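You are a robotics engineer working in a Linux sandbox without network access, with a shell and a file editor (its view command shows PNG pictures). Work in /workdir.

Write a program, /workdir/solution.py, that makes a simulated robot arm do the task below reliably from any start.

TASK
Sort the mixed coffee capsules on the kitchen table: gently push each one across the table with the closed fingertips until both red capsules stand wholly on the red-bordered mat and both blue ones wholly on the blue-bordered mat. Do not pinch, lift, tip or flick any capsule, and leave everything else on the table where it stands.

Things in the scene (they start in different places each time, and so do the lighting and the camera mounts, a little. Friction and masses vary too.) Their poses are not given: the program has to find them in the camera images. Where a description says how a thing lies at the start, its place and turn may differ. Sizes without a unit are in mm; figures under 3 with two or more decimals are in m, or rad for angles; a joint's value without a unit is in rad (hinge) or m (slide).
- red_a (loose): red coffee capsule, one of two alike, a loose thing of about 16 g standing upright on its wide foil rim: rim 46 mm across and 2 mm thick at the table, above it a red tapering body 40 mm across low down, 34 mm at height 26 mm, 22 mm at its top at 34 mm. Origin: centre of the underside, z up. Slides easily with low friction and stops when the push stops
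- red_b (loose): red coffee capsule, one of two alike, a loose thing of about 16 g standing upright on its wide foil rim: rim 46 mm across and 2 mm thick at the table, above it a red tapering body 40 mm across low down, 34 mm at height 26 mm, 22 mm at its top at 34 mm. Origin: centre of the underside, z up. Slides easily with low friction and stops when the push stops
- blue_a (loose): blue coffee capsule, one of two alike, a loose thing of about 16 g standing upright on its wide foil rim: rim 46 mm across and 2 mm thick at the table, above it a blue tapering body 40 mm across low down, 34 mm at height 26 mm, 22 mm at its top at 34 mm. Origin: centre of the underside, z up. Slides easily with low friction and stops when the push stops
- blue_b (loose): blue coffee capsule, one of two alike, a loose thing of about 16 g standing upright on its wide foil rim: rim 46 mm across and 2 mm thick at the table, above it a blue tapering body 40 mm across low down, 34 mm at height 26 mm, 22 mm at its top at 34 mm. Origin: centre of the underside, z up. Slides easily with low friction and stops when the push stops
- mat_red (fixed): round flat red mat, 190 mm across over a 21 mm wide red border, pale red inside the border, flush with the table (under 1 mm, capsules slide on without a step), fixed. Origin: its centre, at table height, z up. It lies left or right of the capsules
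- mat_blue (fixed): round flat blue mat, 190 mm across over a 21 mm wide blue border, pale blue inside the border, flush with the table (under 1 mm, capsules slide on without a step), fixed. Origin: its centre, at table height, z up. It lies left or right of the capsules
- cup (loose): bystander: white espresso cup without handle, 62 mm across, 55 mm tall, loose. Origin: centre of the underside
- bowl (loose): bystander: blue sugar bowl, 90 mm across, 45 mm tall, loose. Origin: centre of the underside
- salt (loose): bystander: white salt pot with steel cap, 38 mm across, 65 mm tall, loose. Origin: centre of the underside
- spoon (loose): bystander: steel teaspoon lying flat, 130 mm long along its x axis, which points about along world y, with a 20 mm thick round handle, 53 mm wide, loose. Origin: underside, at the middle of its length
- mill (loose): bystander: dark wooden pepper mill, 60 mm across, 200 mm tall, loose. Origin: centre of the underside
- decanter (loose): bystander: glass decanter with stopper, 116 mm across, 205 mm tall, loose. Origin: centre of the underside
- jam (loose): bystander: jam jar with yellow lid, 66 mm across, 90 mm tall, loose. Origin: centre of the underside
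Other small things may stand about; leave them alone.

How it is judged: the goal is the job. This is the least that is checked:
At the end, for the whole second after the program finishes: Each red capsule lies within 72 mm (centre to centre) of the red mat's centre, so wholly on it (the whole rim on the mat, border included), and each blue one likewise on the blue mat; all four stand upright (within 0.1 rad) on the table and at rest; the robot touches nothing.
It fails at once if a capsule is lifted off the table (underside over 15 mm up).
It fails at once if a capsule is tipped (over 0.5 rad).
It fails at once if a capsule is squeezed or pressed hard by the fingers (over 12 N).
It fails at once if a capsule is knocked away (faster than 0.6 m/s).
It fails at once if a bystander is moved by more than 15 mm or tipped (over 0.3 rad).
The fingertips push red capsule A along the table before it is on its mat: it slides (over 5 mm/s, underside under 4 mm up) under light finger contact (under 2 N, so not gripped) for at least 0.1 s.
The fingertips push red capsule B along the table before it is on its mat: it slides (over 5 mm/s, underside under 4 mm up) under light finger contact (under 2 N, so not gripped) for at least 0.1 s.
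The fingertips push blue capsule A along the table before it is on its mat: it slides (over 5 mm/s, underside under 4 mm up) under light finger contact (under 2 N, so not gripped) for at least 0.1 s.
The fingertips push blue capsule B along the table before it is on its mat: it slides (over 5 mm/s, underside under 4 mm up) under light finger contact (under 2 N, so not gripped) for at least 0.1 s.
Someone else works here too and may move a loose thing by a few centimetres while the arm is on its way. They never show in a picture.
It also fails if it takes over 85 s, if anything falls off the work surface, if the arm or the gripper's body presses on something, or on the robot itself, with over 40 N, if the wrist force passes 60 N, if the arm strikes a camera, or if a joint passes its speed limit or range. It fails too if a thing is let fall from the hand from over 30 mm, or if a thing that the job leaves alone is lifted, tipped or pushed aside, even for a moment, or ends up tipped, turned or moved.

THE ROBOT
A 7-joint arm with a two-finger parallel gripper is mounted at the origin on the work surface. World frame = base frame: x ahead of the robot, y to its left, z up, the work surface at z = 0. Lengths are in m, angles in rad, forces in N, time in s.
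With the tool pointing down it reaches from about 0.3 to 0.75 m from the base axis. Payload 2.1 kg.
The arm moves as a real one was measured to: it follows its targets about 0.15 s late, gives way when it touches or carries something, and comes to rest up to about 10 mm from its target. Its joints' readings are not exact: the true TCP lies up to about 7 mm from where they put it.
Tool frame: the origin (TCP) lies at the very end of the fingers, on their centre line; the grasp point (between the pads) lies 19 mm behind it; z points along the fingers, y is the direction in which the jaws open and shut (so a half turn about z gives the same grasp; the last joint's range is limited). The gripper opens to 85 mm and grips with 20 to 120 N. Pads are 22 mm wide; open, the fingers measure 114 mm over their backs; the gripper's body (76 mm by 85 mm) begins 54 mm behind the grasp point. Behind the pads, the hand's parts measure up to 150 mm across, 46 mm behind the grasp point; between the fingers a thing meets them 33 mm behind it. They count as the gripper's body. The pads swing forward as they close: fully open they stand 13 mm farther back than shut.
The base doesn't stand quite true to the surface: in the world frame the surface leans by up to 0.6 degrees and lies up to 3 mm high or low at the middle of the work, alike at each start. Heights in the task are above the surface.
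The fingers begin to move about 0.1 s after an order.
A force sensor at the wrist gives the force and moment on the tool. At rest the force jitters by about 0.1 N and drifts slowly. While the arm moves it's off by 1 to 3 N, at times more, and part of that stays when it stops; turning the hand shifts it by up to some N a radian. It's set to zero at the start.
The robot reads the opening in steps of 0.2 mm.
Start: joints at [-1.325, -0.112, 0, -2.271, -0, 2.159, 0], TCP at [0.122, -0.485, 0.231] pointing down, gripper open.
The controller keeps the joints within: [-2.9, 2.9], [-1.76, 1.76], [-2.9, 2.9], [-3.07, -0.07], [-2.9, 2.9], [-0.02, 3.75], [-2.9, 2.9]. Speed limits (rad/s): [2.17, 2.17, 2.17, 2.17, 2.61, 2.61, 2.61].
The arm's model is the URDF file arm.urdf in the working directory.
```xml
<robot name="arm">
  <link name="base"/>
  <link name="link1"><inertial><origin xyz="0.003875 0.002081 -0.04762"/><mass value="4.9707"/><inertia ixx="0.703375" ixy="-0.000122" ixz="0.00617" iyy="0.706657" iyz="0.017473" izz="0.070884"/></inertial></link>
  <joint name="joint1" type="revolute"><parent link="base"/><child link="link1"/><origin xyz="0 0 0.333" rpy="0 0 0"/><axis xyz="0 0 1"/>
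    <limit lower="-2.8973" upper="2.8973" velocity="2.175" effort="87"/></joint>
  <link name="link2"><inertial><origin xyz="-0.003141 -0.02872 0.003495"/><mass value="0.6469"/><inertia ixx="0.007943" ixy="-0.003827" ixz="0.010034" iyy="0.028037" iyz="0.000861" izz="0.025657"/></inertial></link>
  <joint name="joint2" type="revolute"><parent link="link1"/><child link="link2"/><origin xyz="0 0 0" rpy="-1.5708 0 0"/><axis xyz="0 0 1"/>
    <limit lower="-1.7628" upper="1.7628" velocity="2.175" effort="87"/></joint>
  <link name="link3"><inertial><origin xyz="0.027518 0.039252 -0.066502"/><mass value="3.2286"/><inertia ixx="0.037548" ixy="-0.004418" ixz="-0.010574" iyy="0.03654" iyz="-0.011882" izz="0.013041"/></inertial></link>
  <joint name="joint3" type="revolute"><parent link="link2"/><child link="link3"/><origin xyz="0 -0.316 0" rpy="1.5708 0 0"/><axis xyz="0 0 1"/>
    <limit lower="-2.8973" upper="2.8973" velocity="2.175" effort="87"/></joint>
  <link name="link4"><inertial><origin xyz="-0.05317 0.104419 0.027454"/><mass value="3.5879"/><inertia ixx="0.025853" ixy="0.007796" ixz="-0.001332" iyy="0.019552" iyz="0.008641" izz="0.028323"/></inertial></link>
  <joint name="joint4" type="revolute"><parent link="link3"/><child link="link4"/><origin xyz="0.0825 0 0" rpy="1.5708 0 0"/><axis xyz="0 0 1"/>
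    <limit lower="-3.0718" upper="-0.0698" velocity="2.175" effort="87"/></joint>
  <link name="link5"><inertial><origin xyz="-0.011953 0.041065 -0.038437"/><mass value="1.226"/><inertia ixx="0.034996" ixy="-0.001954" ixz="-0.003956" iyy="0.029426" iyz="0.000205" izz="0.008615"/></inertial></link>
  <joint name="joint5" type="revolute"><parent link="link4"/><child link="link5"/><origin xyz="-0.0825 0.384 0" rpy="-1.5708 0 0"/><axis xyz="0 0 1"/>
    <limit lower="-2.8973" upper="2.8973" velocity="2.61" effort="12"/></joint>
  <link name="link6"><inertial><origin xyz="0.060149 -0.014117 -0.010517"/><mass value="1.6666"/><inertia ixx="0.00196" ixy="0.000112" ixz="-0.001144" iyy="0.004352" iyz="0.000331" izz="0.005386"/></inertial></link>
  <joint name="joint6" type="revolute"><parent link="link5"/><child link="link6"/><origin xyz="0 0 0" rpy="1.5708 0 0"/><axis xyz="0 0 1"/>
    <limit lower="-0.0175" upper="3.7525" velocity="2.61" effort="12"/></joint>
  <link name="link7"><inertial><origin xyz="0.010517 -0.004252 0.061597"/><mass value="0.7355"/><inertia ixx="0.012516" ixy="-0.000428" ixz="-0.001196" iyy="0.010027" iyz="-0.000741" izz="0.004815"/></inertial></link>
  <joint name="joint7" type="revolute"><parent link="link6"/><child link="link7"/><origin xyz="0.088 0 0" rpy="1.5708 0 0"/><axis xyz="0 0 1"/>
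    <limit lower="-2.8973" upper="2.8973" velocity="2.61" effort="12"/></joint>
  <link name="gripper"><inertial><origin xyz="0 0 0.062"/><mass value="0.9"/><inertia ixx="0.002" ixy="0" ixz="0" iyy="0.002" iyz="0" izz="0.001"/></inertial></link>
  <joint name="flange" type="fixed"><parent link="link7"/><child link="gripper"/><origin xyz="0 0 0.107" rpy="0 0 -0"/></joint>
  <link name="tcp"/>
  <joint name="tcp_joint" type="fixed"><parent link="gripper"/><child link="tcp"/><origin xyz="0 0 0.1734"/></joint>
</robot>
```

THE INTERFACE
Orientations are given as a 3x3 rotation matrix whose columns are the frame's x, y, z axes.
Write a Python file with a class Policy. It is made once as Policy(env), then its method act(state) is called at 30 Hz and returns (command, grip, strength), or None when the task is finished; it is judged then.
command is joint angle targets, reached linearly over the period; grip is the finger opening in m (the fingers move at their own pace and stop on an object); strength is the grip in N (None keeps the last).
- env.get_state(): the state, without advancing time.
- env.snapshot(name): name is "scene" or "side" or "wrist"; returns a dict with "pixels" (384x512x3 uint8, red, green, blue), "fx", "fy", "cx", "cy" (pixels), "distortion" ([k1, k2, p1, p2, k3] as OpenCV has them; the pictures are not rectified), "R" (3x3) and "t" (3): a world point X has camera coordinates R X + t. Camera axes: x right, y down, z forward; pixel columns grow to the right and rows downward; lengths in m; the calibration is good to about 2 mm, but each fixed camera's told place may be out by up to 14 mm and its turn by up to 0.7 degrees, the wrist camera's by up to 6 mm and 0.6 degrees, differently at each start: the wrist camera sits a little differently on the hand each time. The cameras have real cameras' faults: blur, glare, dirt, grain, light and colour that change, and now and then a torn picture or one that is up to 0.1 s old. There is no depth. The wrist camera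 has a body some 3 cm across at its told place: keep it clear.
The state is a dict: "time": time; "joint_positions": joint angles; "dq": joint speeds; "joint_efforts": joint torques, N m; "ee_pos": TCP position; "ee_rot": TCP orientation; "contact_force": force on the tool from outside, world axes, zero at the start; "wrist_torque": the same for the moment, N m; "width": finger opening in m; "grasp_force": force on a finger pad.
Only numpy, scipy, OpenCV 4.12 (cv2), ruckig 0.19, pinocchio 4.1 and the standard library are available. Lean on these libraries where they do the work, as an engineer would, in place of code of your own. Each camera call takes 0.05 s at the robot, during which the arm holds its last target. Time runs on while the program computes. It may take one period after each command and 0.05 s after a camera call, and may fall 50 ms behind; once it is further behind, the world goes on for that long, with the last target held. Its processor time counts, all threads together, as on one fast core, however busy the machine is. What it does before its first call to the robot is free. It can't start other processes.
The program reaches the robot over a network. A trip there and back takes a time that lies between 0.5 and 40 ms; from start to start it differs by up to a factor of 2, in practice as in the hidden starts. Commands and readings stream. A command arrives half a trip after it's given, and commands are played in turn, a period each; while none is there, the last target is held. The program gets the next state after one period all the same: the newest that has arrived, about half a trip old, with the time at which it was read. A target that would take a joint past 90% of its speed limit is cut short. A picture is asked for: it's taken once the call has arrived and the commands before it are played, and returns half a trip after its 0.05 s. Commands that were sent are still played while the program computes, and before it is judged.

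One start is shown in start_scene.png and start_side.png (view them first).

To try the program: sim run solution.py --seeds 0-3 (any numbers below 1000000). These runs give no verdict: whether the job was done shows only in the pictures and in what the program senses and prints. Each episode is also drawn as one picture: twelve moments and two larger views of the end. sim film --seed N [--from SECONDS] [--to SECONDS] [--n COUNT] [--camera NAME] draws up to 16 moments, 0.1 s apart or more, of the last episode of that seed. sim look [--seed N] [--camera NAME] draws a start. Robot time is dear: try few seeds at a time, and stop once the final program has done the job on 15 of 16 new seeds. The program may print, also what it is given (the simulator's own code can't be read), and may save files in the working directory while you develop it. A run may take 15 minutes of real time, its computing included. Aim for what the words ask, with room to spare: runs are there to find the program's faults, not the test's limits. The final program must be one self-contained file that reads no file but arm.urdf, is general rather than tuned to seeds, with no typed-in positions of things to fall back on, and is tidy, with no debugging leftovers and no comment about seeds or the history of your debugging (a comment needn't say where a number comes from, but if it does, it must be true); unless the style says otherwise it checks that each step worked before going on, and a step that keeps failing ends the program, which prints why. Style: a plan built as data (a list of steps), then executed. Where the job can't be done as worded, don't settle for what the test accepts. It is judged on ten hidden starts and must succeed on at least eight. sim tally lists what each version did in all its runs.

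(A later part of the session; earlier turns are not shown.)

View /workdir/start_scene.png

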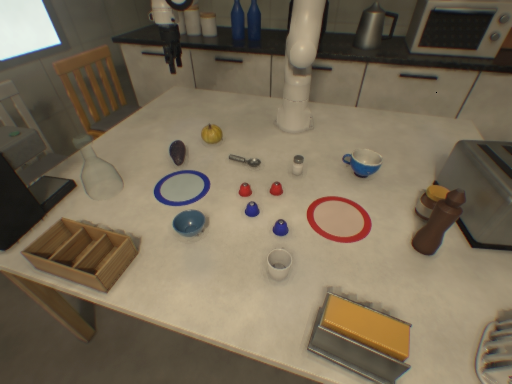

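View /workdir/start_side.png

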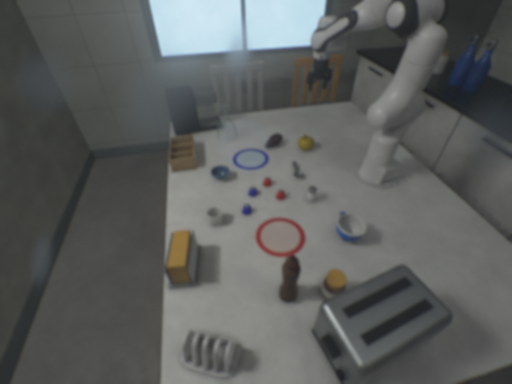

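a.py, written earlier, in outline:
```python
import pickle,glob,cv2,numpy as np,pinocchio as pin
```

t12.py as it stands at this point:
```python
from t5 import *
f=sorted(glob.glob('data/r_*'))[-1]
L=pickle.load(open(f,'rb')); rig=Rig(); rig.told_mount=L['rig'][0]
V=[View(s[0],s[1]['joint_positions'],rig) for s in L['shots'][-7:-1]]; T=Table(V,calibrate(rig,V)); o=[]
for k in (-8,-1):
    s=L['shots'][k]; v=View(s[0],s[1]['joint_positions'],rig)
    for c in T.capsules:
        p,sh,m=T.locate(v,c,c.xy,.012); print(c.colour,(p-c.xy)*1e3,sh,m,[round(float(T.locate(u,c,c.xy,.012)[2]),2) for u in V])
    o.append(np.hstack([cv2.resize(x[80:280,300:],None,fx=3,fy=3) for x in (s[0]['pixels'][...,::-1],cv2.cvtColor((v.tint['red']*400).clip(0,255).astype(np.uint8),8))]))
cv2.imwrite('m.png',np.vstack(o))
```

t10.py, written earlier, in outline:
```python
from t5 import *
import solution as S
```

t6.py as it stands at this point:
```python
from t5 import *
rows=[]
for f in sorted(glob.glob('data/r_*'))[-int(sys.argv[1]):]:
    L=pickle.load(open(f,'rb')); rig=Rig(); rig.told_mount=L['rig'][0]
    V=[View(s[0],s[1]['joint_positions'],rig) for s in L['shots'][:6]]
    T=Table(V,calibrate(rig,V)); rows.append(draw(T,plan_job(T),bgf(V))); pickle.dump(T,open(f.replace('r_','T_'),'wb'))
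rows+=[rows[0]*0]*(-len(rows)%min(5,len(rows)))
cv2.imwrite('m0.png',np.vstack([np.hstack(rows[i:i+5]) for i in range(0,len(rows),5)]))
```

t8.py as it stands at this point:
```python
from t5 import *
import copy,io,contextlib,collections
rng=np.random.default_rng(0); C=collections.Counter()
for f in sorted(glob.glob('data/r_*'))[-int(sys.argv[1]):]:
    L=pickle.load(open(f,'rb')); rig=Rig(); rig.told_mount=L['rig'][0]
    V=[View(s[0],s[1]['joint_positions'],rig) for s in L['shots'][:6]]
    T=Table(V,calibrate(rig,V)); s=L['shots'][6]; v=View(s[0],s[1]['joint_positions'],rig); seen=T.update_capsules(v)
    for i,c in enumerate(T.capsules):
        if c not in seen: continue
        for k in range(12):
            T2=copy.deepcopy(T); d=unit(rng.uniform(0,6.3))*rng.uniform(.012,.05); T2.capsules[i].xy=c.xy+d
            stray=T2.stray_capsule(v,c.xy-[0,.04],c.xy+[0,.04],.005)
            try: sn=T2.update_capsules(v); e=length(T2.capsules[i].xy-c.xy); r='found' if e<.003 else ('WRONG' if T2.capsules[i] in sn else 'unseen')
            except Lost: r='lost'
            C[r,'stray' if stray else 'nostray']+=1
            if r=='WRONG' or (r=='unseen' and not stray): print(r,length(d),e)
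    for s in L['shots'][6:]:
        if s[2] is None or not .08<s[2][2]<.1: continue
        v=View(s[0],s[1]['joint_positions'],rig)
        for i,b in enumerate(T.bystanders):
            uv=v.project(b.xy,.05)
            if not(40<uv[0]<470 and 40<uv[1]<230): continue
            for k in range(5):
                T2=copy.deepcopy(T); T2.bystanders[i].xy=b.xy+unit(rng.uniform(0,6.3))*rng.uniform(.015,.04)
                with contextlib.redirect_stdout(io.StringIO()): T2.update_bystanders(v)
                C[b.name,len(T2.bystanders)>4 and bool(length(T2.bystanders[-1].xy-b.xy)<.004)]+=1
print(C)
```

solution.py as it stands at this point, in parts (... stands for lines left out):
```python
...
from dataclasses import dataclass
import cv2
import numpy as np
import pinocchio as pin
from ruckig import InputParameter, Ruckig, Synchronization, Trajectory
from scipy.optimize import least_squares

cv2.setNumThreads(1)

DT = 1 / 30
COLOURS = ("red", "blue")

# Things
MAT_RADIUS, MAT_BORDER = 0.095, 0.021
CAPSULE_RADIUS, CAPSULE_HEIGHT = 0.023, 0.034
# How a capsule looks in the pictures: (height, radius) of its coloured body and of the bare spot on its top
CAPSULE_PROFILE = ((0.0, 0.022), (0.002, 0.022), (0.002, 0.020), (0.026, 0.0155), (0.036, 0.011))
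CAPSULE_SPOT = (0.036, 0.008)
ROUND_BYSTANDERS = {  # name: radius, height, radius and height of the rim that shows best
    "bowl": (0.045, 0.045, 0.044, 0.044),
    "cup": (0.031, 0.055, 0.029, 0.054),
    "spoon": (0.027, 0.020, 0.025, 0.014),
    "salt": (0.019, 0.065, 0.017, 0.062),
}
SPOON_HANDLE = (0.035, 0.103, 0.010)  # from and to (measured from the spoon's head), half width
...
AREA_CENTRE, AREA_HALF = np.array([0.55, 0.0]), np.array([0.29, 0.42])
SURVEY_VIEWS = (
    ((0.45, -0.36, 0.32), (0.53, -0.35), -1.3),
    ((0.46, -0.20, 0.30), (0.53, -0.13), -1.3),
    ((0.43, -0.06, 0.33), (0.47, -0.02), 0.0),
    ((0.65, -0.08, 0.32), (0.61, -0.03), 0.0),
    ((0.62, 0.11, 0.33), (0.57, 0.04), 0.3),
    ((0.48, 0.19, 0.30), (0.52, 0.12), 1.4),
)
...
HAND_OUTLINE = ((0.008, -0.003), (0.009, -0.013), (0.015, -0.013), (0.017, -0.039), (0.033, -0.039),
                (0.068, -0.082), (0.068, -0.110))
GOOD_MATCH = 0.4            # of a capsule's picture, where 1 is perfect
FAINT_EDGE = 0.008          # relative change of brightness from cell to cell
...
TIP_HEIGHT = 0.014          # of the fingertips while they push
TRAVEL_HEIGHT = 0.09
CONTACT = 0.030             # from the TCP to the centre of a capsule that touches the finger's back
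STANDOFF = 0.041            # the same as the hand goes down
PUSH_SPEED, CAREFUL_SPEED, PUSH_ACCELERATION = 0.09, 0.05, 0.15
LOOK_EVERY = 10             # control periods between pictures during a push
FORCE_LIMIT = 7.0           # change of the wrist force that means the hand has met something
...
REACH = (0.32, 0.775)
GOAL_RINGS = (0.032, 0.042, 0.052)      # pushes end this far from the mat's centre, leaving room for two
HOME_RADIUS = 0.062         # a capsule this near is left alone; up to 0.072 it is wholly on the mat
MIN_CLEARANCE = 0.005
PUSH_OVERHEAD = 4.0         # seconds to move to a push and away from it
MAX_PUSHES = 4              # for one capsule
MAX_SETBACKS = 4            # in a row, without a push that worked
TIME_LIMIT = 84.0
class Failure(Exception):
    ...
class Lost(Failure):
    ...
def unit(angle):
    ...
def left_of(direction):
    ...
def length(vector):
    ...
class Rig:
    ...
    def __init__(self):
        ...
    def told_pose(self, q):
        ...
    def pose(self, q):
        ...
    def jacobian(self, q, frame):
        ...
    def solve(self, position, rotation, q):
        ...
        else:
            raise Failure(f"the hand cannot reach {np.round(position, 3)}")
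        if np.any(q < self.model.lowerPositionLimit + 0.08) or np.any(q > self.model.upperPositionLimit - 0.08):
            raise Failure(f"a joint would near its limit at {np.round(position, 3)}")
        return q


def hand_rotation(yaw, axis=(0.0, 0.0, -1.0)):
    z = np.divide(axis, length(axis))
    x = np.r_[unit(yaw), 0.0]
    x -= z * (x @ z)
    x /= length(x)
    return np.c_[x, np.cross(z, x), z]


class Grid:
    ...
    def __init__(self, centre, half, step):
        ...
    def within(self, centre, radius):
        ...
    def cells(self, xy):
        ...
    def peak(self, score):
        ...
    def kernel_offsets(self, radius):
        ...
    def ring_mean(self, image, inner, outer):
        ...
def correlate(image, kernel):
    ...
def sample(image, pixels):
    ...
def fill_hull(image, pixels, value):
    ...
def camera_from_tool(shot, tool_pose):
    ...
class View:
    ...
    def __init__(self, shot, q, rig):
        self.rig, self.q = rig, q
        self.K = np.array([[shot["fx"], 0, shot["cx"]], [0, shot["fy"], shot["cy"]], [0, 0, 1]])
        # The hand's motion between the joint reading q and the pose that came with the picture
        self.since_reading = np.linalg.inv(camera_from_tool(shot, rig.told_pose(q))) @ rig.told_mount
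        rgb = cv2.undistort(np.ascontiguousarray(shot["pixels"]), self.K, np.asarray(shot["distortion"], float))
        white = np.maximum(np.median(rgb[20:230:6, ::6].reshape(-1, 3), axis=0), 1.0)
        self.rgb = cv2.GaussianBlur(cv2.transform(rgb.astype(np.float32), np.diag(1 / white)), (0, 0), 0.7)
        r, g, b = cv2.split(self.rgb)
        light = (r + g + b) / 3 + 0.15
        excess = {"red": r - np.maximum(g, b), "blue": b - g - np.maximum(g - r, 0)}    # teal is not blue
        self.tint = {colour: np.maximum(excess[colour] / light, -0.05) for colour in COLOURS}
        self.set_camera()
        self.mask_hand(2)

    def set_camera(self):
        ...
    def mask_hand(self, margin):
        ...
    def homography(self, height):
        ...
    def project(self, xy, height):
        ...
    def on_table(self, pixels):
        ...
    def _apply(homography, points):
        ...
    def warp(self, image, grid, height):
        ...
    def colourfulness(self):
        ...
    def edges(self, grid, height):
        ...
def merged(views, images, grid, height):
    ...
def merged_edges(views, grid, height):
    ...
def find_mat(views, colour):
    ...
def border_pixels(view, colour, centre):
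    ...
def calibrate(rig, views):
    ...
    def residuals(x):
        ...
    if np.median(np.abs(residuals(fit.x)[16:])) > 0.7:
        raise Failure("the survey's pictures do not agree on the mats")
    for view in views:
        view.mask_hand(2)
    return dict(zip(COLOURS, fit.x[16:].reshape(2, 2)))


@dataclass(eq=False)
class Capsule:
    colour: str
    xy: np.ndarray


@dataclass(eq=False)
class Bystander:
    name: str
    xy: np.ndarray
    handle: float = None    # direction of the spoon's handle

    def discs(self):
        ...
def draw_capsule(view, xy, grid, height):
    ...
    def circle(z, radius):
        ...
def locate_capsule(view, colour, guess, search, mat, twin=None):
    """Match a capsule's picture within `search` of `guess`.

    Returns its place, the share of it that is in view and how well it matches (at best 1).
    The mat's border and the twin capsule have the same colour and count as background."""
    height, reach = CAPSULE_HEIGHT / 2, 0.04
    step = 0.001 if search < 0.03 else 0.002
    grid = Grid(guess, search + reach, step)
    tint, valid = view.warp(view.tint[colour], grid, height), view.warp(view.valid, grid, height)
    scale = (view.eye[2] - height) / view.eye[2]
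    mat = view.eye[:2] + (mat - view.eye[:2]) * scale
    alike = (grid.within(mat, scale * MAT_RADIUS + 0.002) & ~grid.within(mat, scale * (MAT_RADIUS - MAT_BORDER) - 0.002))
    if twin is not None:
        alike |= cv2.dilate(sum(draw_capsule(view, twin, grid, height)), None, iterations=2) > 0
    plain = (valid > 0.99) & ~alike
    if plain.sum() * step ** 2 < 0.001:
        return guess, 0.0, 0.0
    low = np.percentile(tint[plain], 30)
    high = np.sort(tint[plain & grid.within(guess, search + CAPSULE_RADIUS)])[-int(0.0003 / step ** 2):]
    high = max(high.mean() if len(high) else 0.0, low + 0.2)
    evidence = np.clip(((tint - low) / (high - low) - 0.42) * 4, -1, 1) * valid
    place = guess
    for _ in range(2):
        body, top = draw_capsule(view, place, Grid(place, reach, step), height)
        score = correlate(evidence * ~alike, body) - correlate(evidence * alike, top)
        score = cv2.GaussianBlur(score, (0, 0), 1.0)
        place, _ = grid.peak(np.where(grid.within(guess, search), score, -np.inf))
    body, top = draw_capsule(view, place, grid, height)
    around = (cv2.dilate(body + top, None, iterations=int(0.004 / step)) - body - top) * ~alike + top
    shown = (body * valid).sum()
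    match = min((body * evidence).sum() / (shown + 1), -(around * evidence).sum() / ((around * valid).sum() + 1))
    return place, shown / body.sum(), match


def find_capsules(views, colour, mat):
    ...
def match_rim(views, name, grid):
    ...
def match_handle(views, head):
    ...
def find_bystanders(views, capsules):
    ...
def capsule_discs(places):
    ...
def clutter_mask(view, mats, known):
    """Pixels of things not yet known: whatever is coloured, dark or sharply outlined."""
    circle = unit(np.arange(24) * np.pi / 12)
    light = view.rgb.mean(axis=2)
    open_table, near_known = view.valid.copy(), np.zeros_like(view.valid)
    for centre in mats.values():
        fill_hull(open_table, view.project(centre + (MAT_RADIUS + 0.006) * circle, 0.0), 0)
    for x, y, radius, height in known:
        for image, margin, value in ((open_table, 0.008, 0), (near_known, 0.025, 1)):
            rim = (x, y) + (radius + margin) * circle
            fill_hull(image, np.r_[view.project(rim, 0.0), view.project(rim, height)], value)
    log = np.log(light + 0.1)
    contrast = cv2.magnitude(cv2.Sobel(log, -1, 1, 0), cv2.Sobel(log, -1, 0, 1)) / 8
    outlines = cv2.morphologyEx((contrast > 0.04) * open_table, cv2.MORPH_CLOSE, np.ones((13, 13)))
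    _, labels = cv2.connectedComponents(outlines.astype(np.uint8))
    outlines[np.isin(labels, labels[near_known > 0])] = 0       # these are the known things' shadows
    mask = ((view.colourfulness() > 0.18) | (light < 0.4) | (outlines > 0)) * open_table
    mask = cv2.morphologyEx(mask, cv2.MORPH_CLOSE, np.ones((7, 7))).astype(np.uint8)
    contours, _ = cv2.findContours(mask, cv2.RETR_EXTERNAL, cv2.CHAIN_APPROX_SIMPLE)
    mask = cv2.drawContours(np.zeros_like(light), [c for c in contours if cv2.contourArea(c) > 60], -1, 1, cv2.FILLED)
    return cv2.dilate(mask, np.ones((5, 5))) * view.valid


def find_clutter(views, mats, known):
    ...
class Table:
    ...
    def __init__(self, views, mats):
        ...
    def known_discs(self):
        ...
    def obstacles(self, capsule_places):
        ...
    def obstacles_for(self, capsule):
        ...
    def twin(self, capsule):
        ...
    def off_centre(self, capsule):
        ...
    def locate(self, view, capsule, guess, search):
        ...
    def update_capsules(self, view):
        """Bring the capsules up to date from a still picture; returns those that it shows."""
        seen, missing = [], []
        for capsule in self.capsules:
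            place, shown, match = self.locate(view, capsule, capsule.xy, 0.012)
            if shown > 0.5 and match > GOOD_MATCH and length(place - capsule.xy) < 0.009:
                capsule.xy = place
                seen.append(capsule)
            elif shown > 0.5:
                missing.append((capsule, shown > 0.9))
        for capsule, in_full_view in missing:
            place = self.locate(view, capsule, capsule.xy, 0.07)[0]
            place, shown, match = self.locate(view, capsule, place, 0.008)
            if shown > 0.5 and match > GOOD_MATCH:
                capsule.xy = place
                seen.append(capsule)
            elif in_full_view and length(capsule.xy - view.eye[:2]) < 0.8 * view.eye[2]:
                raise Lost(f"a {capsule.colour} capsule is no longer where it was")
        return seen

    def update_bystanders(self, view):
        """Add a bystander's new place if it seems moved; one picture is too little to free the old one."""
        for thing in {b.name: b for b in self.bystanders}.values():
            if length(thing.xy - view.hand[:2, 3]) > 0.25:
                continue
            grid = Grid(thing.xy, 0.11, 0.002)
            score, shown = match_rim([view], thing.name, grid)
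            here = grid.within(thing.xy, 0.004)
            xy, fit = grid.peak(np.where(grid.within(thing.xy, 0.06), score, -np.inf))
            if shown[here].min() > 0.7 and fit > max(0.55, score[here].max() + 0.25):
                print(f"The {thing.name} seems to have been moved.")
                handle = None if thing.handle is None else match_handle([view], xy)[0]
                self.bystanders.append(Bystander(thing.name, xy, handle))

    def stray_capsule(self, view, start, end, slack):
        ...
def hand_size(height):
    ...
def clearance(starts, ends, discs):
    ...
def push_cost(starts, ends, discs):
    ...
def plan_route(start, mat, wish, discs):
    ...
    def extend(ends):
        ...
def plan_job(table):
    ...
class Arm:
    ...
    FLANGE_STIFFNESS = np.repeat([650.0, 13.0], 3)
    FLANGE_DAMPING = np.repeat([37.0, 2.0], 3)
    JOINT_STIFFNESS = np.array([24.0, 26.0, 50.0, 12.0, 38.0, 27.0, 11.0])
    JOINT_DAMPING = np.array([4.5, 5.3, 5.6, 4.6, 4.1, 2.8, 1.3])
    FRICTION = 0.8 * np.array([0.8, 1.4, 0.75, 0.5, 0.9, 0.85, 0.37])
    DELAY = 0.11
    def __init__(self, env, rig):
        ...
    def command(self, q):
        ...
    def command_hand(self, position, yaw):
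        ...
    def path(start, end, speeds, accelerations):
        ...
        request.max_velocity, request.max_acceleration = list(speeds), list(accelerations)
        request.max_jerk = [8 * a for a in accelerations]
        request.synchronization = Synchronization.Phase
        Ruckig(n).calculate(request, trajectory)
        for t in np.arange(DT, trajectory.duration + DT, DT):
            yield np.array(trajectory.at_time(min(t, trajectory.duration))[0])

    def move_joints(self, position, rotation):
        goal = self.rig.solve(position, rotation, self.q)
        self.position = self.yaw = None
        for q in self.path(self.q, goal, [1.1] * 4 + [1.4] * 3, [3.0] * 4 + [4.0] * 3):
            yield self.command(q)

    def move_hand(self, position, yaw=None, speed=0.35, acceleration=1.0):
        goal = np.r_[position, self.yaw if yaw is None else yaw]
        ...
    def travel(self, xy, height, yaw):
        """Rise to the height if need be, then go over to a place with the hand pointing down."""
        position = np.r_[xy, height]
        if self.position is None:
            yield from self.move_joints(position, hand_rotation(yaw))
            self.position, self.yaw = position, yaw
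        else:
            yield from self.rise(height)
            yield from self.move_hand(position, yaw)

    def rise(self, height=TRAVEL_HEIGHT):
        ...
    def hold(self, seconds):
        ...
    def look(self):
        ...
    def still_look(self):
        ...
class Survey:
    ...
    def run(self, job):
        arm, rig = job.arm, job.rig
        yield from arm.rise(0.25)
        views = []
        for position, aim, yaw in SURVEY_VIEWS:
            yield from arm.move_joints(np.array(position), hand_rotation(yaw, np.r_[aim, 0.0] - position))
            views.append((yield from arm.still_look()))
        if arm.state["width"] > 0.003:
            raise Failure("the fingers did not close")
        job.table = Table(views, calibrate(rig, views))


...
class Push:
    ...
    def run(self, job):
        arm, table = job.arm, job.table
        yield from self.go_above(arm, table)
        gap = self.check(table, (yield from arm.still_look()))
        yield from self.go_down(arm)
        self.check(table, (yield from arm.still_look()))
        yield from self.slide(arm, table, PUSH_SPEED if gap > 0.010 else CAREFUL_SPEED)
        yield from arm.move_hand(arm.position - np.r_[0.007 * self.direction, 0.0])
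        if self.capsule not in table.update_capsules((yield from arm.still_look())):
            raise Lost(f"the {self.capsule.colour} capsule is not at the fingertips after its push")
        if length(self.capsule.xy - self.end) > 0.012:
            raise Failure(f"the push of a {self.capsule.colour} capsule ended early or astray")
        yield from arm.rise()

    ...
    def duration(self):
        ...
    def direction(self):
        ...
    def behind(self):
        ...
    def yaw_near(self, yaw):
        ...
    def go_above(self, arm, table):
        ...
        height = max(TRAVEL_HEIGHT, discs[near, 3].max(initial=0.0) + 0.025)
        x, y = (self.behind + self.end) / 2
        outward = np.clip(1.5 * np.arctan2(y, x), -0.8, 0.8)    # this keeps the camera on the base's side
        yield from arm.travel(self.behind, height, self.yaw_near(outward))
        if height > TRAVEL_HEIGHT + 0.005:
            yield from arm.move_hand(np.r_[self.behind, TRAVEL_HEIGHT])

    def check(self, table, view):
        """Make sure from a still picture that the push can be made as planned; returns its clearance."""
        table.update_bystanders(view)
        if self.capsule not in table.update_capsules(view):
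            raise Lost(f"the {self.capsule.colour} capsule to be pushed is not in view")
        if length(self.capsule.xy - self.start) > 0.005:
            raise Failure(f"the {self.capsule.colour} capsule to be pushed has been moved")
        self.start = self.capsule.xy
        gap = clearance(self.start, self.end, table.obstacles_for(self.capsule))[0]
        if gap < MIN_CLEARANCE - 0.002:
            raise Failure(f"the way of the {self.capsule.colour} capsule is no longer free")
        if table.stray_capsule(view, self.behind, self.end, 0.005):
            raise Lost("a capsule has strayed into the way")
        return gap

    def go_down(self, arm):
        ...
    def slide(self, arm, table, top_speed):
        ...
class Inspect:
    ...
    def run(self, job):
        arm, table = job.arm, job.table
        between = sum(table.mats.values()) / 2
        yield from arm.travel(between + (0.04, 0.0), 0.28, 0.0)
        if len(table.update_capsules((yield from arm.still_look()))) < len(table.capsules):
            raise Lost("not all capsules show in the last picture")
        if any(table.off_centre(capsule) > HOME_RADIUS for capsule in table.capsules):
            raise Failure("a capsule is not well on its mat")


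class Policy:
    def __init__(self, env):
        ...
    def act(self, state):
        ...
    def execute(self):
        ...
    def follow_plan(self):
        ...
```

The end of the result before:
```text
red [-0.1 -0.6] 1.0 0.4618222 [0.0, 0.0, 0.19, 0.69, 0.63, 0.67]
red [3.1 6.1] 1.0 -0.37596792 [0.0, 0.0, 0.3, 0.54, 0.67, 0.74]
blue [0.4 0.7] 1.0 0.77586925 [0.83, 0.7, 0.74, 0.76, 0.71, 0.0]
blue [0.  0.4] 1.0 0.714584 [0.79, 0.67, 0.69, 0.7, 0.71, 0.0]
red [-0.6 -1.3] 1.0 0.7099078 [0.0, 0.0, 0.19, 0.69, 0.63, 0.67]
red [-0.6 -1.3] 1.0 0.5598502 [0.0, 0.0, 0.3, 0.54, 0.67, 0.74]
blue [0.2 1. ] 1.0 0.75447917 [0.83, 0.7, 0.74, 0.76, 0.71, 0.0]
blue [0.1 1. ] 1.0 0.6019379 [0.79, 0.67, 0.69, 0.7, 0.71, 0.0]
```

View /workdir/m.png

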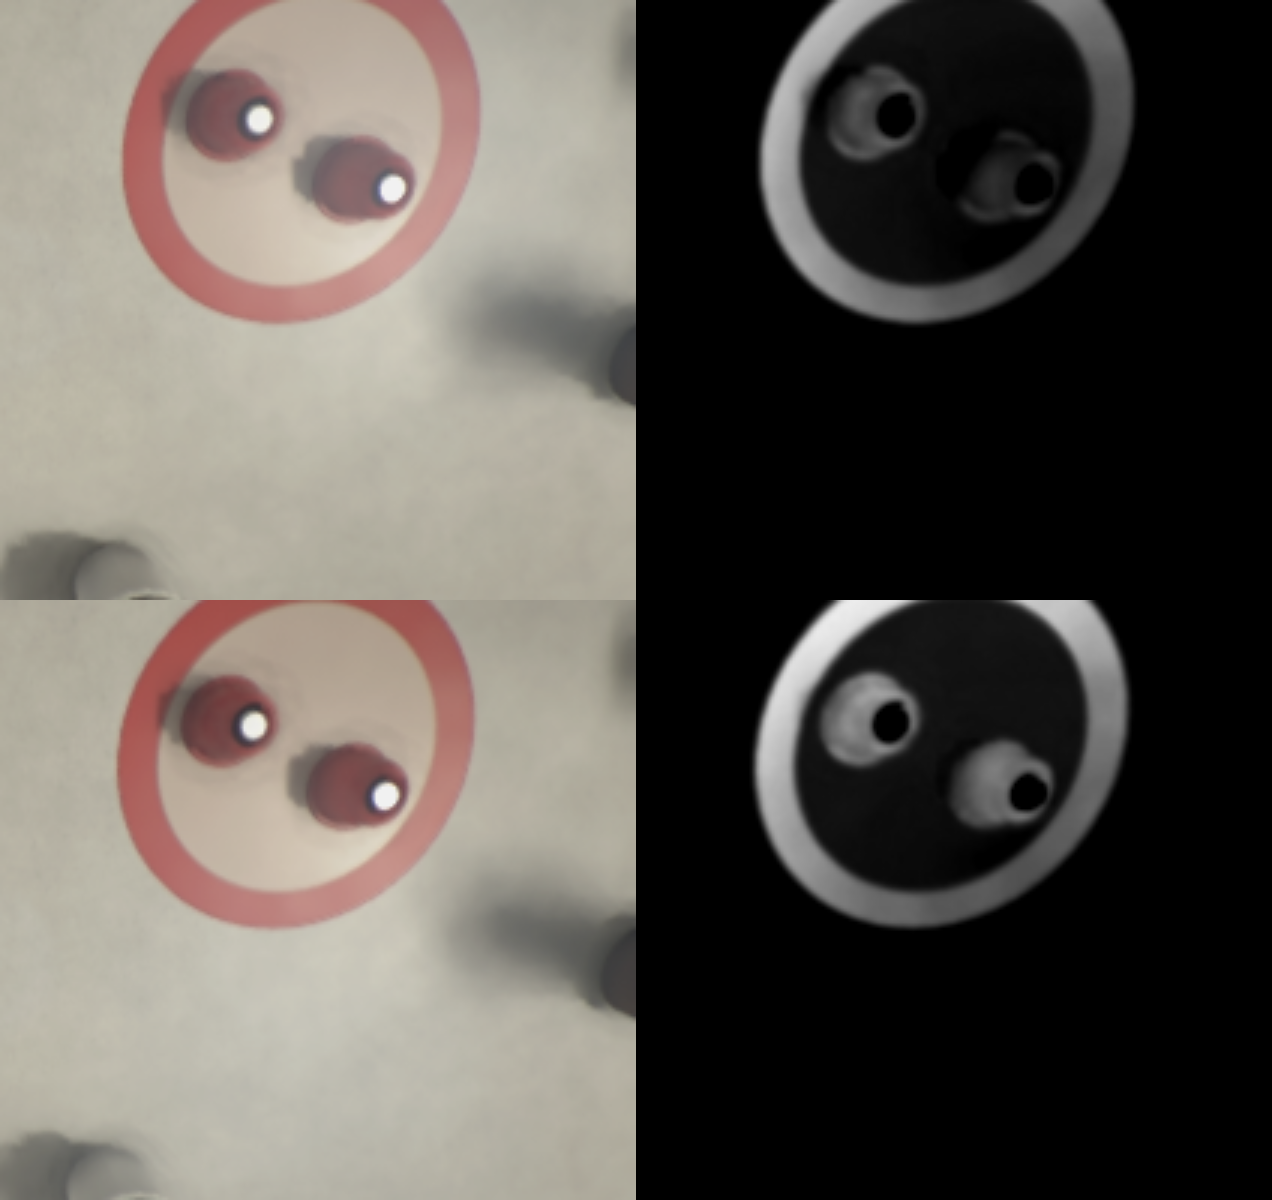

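```bash
cd /workdir; python - <<'E'
s=open('solution.py').read()
def rep(a,b):
    global s
    assert s.count(a)==1,a
    s=s.replace(a,b)
rep("""        excess = {"red": r - np.maximum(g, b), "blue": b - g - np.maximum(g - r, 0)}    # teal is not blue
""","""        excess = {"red": r - g - 2 * np.maximum(b - r, 0),     # purple is not red
                  "blue": b - g - np.maximum(g - r, 0)}        # and teal is not blue
""")
rep("low + 0.2)","low + 0.15)")
rep('''from a still picture; returns those that it shows."""
        seen, missing = [], []''','''from a still picture.

        Returns those that it shows, and those that it should show but does not."""
        seen, missing, gone = [], [], []''')
rep("""                raise Lost(f"a {capsule.colour} capsule is no longer where it was")
        return seen
""","""                gone.append(capsule)
        return seen, gone
""")
rep("""@dataclass
class Survey:""",'''def sight(arm, table, wanted):
    """A still picture that shows the wanted capsules; it brings the table up to date."""
    for _ in range(3):
        view = yield from arm.still_look()
        seen, gone = table.update_capsules(view)
        gone += [capsule for capsule in wanted if capsule not in seen]
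        if not gone:
            return view
    raise Lost(f"a {gone[0].colour} capsule is not to be seen where it should be")


@dataclass
class Survey:''')
rep("gap = self.check(table, (yield from arm.still_look()))","gap = yield from self.check(arm, table)")
rep("        self.check(table, (yield from arm.still_look()))","        yield from self.check(arm, table)")
rep("""        if self.capsule not in table.update_capsules((yield from arm.still_look())):
            raise Lost(f"the {self.capsule.colour} capsule is not at the fingertips after its push")
""","""        yield from sight(arm, table, [self.capsule])
""")
rep("def check(self, table, view):","def check(self, arm, table):")
rep("""        table.update_bystanders(view)
        if self.capsule not in table.update_capsules(view):
            raise Lost(f"the {self.capsule.colour} capsule to be pushed is not in view")
""","""        view = yield from sight(arm, table, [self.capsule])
        table.update_bystanders(view)
""")
rep("""        if len(table.update_capsules((yield from arm.still_look()))) < len(table.capsules):
            raise Lost("not all capsules show in the last picture")
""","""        yield from sight(arm, table, table.capsules)
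""")
rep("""    def move_joints(self, position, rotation):
        goal = self.rig.solve(position, rotation, self.q)
""","""    def move_joints(self, position, yaw, axis=DOWN):
        bearing = np.arctan2(position[1], position[0])
        goal = self.rig.solve(position, hand_rotation(yaw, axis), np.array([bearing, 0, 0, -2, 0, 2, bearing - yaw]))
""")
rep("self.move_joints(position, hand_rotation(yaw))","self.move_joints(position, yaw)")
rep("arm.move_joints(np.array(position), hand_rotation(yaw, np.r_[aim, 0.0] - position))","arm.move_joints(np.array(position), yaw, np.r_[aim, 0.0] - position)")
rep("def hand_rotation(yaw, axis=(0.0, 0.0, -1.0)):","def hand_rotation(yaw, axis=DOWN):")
rep("DT = 1 / 30\n","DT = 1 / 30\nDOWN = (0.0, 0.0, -1.0)\n")
open('solution.py','w').write(s)
E
python t12.py; OMP_NUM_THREADS=1 python t10.py | cut -c1-95,160-; sed -i 's/seen=T.update_capsules(v)/seen=T.update_capsules(v)[0]/; s/sn=T2.update_capsules(v)/sn=T2.update_capsules(v)[0]/' t8.py; python t8.py 9; python - <<'E'
from solution import *
r=Rig()
def ik(p,y,ax=DOWN): b=np.arctan2(p[1],p[0]); return r.solve(np.array(p),hand_rotation(y,ax),np.array([b,0,0,-2,0,2,b-y]))
for p,a,y in SURVEY_VIEWS: q0=ik(p,y,np.r_[a,0]-p); print(q0.round(2))
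lo=[];rng=np.random.default_rng(0)
for i in range(1500):
    b=rng.uniform(-.7,.7); xy=rng.uniform(*REACH)*unit(b); o=np.clip(1.5*b,-.8,.8); y=o+rng.uniform(-1.57,1.57)
    try: q=ik(np.r_[xy,.09],y); ik(np.r_[xy,.014],y)
    except Failure as e: print(e); continue
    lo.append(min(r.pose(q0+(q-q0)*u)[2,3] for u in np.linspace(0,1,30)))
print(min(lo))
E
```

```text
red [-0.1 -0.3] 1.0 0.7426691 [0.0, 0.0, 0.72, 0.75, 0.72, 0.77]
red [-0.4 -0.5] 1.0 0.57642055 [0.0, 0.0, 0.68, 0.68, 0.77, 0.81]
blue [0.3 0.7] 1.0 0.7757193 [0.83, 0.69, 0.74, 0.76, 0.71, 0.0]
blue [0.  0.4] 1.0 0.70930964 [0.79, 0.67, 0.7, 0.69, 0.7, 0.0]
red [-0.4 -0.5] 1.0 0.76647955 [0.0, 0.0, 0.72, 0.75, 0.72, 0.77]
red [-0.7 -1.3] 1.0 0.69412655 [0.0, 0.0, 0.68, 0.68, 0.77, 0.81]
blue [0.1 1. ] 1.0 0.7535818 [0.83, 0.69, 0.74, 0.76, 0.71, 0.0]
blue [0.1 1. ] 1.0 0.6027817 [0.79, 0.67, 0.7, 0.69, 0.7, 0.0]
0.50s | r5 0.68/0.72 t0.53 | r5 0.67/0.71 t0.58 | b5 0.67/0.79 t0.48 | b5 0.72/0.74 t0.67 | bowale 0.05
0.48s | r5 0.74/0.83 t0.47 | r5 0.73/0.75 t0.55 | b5 0.71/0.81 t0.43 | b4 0.78/0.78 t0.36 | spoale 0.00
0.48s | r5 0.72/0.76 t0.58 | r5 0.70/0.74 t0.57 | b5 0.73/0.75 t0.72 | b5 0.67/0.72 t0.54 | bowale 0.01
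0.46s | r5 0.69/0.76 t0.61 | r5 0.65/0.72 t0.57 | b5 0.66/0.78 t0.46 | b5 0.36/0.77 t0.36 | bowale 0.06
0.46s | r5 0.69/0.78 t0.45 | r4 0.72/0.76 t0.56 | b5 0.71/0.80 t0.53 | b5 0.70/0.76 t0.49 | bowale 0.00
0.48s | r5 0.71/0.77 t0.47 | r5 0.69/0.75 t0.45 | b5 0.73/0.81 t0.50 | b5 0.69/0.74 t0.50 | bowale 0.02
0.47s | r5 0.69/0.76 t0.59 | r5 0.71/0.75 t0.56 | b5 0.71/0.75 t0.72 | b5 0.68/0.70 t0.54 | bowale 0.02
0.46s | r5 0.70/0.75 t0.62 | r5 0.63/0.74 t0.56 | b5 0.32/0.78 t0.40 | b5 0.64/0.76 t0.47 | bowale 0.06
0.49s | r5 0.77/0.82 t0.34 | r5 0.64/0.79 t0.37 | b4 0.64/0.73 t0.41 | b5 0.65/0.70 t0.40 | bowale 0.07
0.52s | r5 0.66/0.75 t0.58 | r5 0.65/0.66 t0.31 | b4 0.71/0.77 t0.56 | b5 0.61/0.69 t0.50 | bowale 0.08
0.55s | r6 0.72/0.76 t0.58 | r5 0.71/0.74 t0.55 | b5 0.72/0.79 t0.60 | b4 0.74/0.77 t0.55 | bowale 0.05
0.52s | r5 0.71/0.81 t0.61 | r5 0.67/0.76 t0.57 | b4 0.73/0.80 t0.50 | b5 0.77/0.79 t0.50 | bowale 0.05
0.49s | r5 0.77/0.81 t0.34 | r5 0.67/0.79 t0.37 | b4 0.66/0.73 t0.42 | b5 0.67/0.71 t0.40 | bowale 0.07
0.50s | r5 0.66/0.76 t0.35 | r4 0.65/0.73 t0.30 | b5 0.72/0.76 t0.36 | b5 0.69/0.70 t0.49 | bowale 0.06
Counter({('found', 'stray'): 194, ('bowl', True): 20, ('salt', True): 17, ('salt', False): 13, ('unseen', 'stray'): 12, ('found', 'nostray'): 10, ('spoon', True): 10, ('spoon', False): 10, ('bowl', False): 5, ('cup', True): 3, ('cup', False): 2})
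[-0.75 -0.08  0.   -2.05  0.22  2.12  0.45]
[-0.55 -0.23  0.   -2.26  0.36  2.08  0.56]
[-0.22 -0.47  0.   -2.39  0.16  2.   -0.27]
[-0.18  0.47  0.   -1.23  0.13  1.55 -0.2 ]
[ 0.25  0.42  0.   -1.29 -0.16  1.51 -0.03]
[ 0.5  -0.13  0.   -2.13 -0.29  1.99 -0.77]
0.08999932359116214
```

```bash
cd /workdir; cat > t13.py <<'E'
from t10 import *
rng=np.random.default_rng(0); TP=[];FP=[]
for rig,V,rest in surveys():
    T=Table(V,calibrate(rig,V))
    for s in rest:
        v=View(s[0],s[1]['joint_positions'],rig)
        if length(s[1]['dq'])>.08 or v.hand[2,3]>.11: continue
        for b in T.bystanders:
            if length(b.xy-v.hand[:2,3])>.25: continue
            g=Grid(b.xy,.11,.002); sc,sh=match_rim([v],b.name,g); h=g.within(b.xy,.004)
            p,m=g.peak(np.where(g.within(b.xy,.06)&~g.within(b.xy,.008),sc,-np.inf))
            (TP).append((b.name,v.hand[2,3]>.05,sh[h].min(),sc[h].max(),m))
for n in ROUND_BYSTANDERS:
  for hi in (True,False):
    A=np.array([t[2:] for t in TP if t[0]==n and t[1]==hi]).reshape(-1,3)
    print(n,hi,'true',np.sort(A[A[:,0]>.8,1])*100,'\n    false when seen',np.sort(A[A[:,0]>.7,2]-A[A[:,0]>.7,1])[-4:]*100,'false unseen',np.sort(A[A[:,0]<=.7,2])[-6:]*100)
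E
python t13.py
```

```text
bowl True true [91.  93.6 93.7 96.6] 
    false when seen [-20.3 -19.7 -12.5 -11.8] false unseen [36.6 38.3 41.  50.5 52.  52.8]
bowl False true [97.5] 
    false when seen [-22.2] false unseen [23.3 24.6 36.4 41.  50.4 51.2]
cup True true [85.6] 
    false when seen [-19.9] false unseen [23.2 26.7 45.3 45.6 48.2 61.4]
cup False true [] 
    false when seen [] false unseen [ 6.   7.6 13.6 25.1 26.9 31.7]
spoon True true [61.8 63.2 78.3 78.6 80.9 81.  82.8 83.9 84.6 85.4 85.6 85.8 87. ] 
    false when seen [-3.3 -0.6  7.   8. ] false unseen [28.2 33.2 47.6 49.5 50.6 52.3]
spoon False true [63.7 85. ] 
    false when seen [-23.8   6. ] false unseen [36.7 38.1 41.9 48.7 52.8 56.1]
salt True true [52.6 70.1 70.9 72.6 73.9 74.8 76.2 84.2] 
    false when seen [-9.5 -3.5 14.5 15.4] false unseen [49.3 51.3 56.9 59.4 60.4 63.1]
salt False true [60.9 62.4 75.6] 
    false when seen [-33.1 -12.3 -11.5] false unseen [31.6 35.4 38.9 43.9 51.7 53.5]
```

```bash
cd /workdir; python - <<'E'
s=open('solution.py').read()
a="""            if shown[here].min() > 0.7 and fit > max(0.55, score[here].max() + 0.25):
"""
assert a in s
s=s.replace(a,"""            convincing = 0.55 if shown[here].min() > 0.7 else 0.66
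            if fit > max(convincing, score[here].max() + 0.2):
""")
open('solution.py','w').write(s)
E
python t8.py 9; sim run solution.py --seeds 1000-1003
```

```text
Counter({('found', 'stray'): 194, ('bowl', True): 20, ('salt', True): 18, ('unseen', 'stray'): 12, ('salt', False): 12, ('spoon', True): 11, ('found', 'nostray'): 10, ('spoon', False): 9, ('bowl', False): 5, ('cup', True): 3, ('cup', False): 2})
seed 1000: ran (55.03 s, 1.0 s of it while the program computed)
  peaks (forces smoothed over 0.04 s; joint_speed as a share of its limit): {'wrist_N': 4.5, 'joint_speed': 0.71}; upsets: ['red_a was moved 30 mm at 10.2 s']
  printed:
    Done. Distances from the mats' centres in mm: red 35, red 41, blue 44, blue 28.
seed 1001: ran (54.87 s, 1.57 s of it while the program computed)
  peaks (forces smoothed over 0.04 s; joint_speed as a share of its limit): {'wrist_N': 4.5, 'joint_speed': 0.56}; upsets: ['red_a was moved 31 mm at 10.5 s']
  printed:
    Setback at 11.2 s: the red capsule to be pushed has been moved.
    The spoon seems to have been moved.
    Done. Distances from the mats' centres in mm: red 44, red 32, blue 44, blue 31.
seed 1002: ran (51.02 s, 0.78 s of it while the program computed)
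  peaks (forces smoothed over 0.04 s; joint_speed as a share of its limit): {'wrist_N': 4.5, 'joint_speed': 0.7}
  printed:
    Done. Distances from the mats' centres in mm: red 32, red 45, blue 30, blue 43.
seed 1003: ran (44.92 s, 0.84 s of it while the program computed)
  peaks (forces smoothed over 0.04 s; joint_speed as a share of its limit): {'wrist_N': 4.5, 'joint_speed': 0.77}; upsets: ['red_a was moved 34 mm at 10.1 s']
  printed:
    Done. Distances from the mats' centres in mm: red 31, red 44, blue 33, blue 43.
seed 1000 drawn, picture: /workdir/pics/film_22_1000.png
seed 1001 drawn, picture: /workdir/pics/film_22_1001.png
seed 1002 drawn, picture: /workdir/pics/film_22_1002.png
seed 1003 drawn, picture: /workdir/pics/film_22_1003.png
4 run
```

View /workdir/pics/film_22_1001.png

```bash
cd /workdir; sim film --seed 1001 --n 2 --camera scene; python -c "
import cv2,glob,os
f=max(glob.glob('pics/*'),key=os.path.getmtime); print(f,cv2.imread(f).shape)"
```

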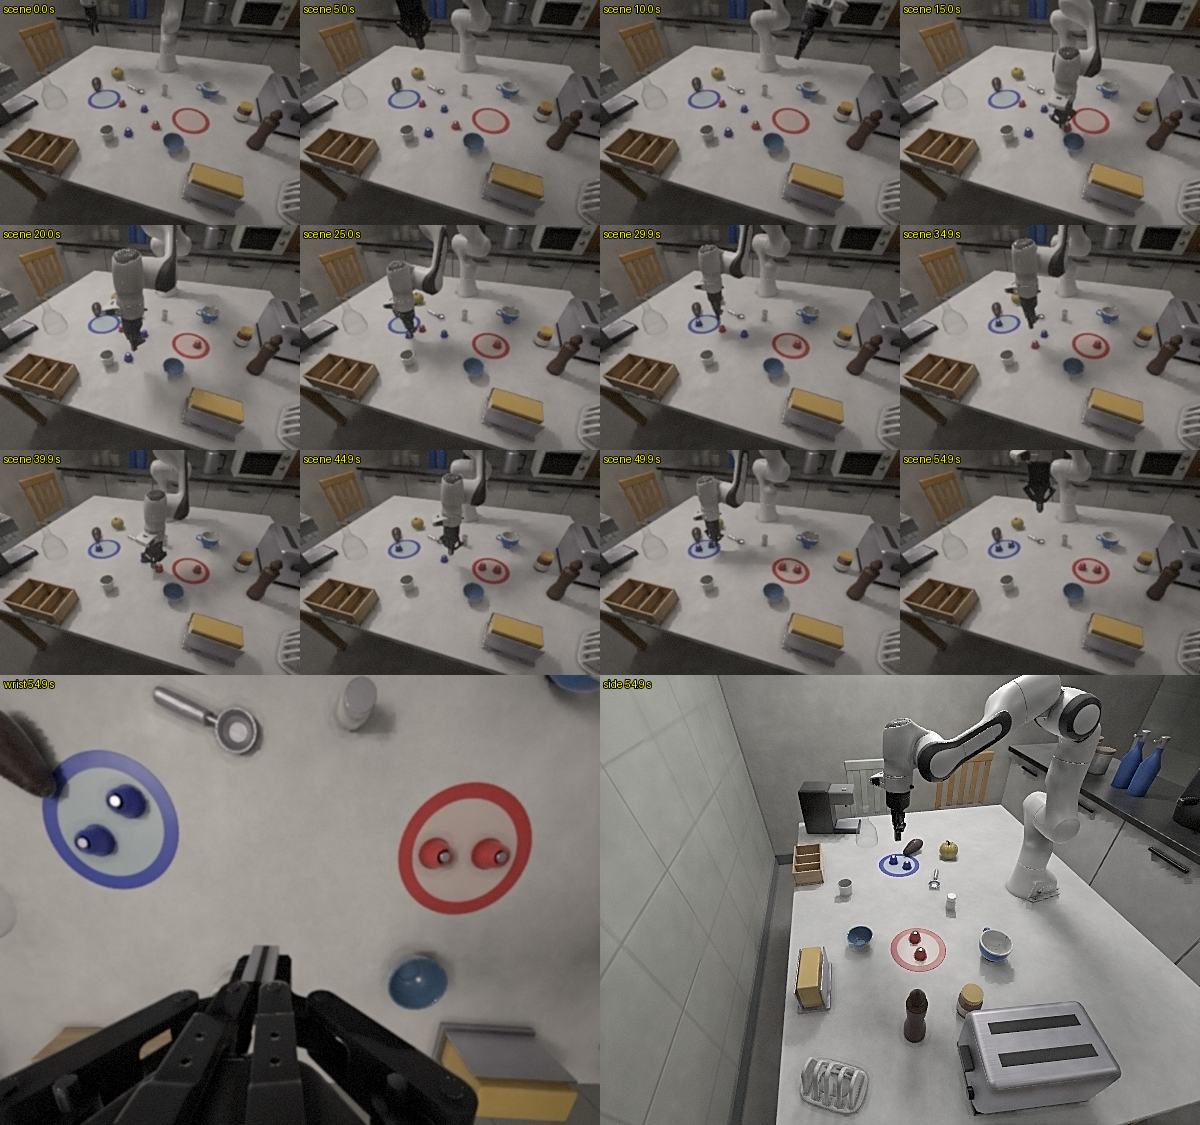

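```text
picture: /workdir/pics/part_0_1001.png
pics/part_0_1001.png (450, 1200, 3)
```

```bash
cd /workdir; python - <<'E'
s=open('solution.py').read()
def rep(a,b):
    global s
    assert s.count(a)==1,a
    s=s.replace(a,b)
rep("""    open_table, near_known = view.valid.copy(), np.zeros_like(view.valid)
    for centre in mats.values():
        fill_hull(open_table, view.project(centre + (MAT_RADIUS + 0.006) * circle, 0.0), 0)
    for x, y, radius, height in known:
        for image, margin, value in ((open_table, 0.008, 0), (near_known, 0.025, 1)):
""","""    unexplained, near_known = view.valid.copy(), np.zeros_like(view.valid)
    off_mats = np.ones_like(view.valid)
    for centre in mats.values():
        fill_hull(off_mats, view.project(centre + (MAT_RADIUS + 0.006) * circle, 0.0), 0)
    for x, y, radius, height in known:
        for image, margin, value in ((unexplained, 0.008, 0), (near_known, 0.025, 1)):
""")
rep("(contrast > 0.04) * open_table,","(contrast > 0.04) * unexplained * off_mats,")
rep("""    mask = ((view.colourfulness() > 0.18) | (light < 0.4) | (outlines > 0)) * open_table
""","""    on_table = (view.colourfulness() > 0.18) | (light < 0.4) | (outlines > 0)
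    on_mat = (light < 0.45) & (np.maximum(*view.tint.values()) < 0.2)
    mask = np.where(off_mats > 0, on_table, on_mat) * unexplained
""")
rep("""            xy, fit = grid.peak(np.where(grid.within(thing.xy, 0.06), score, -np.inf))
""","""            possible = grid.within(thing.xy, 0.06)
            for capsule in self.capsules:
                possible &= ~grid.within(capsule.xy, ROUND_BYSTANDERS[thing.name][0] + 0.015)
            xy, fit = grid.peak(np.where(possible, score, -np.inf))
""")
open('solution.py','w').write(s)
E
cat solution.py tail.py > dev.py; sim run dev.py --seeds 1001 | cut -c1-130; python t6.py 10
```

View /workdir/m0.png

```text
seed 1001: ran (54.43 s, 1.49 s of it while the program computed)
  peaks (forces smoothed over 0.04 s; joint_speed as a share of its limit): {'wrist_N': 4.5, 'joint_speed': 0.56}; upsets: ['red_a
  printed:
    plan 5
    8.7-11.1 red [618.  68.]->[522. 258.] gap 55 err [ 113. -165.]
    Setback at 11.1 s: the red capsule to be pushed has been moved.
    plan 5
    11.1-18.6 red [635.  93.]->[522. 258.] gap 38 err [ 1. -0.] 1,-38,z13,m0.8 0,-29,z14,m0.8 0,-30,z14,m0.9 0,-29,z14,m0.9 -1,-29
    18.6-27.8 blue [695. -41.]->[ 513. -278.] gap 29 err [0. 2.] 2,37,z13,m0.8 -0,30,z14,m0.8 -1,30,z14,m0.8 -2,30,z14,m0.8 -2,30,
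    27.8-34.2 red [ 510. -150.]->[611. -39.] gap 37 err [-3.  0.] -0,-39,z15,m0.7 -2,-30,z14,m0.7 -2,-30,z14,m0.8 -2,-29,z14,m0.8 
    34.2-42.6 red [608. -41.]->[522. 184.] gap 28 err [ 0. -2.] 1,-37,z13,m0.8 -0,-29,z14,m0.8 -0,-29,z14,m0.8 -0,-29,z14,m0.8 -0,
    The spoon seems to have been moved.
    42.6-50.5 blue [518. -19.]->[ 452. -248.] gap 22 err [-1.  2.] 1,39,z15,m0.9 0,30,z13,m0.9 -1,30,z14,m0.8 -1,30,z14,m0.8 -1,30
    Done. Distances from the mats' centres in mm: red 43, red 32, blue 44, blue 31.
    max dF 2.0471138114892575 min z 0.011717332654941525
seed 1001 drawn, picture: /workdir/pics/film_23_1001.png
1 run
```

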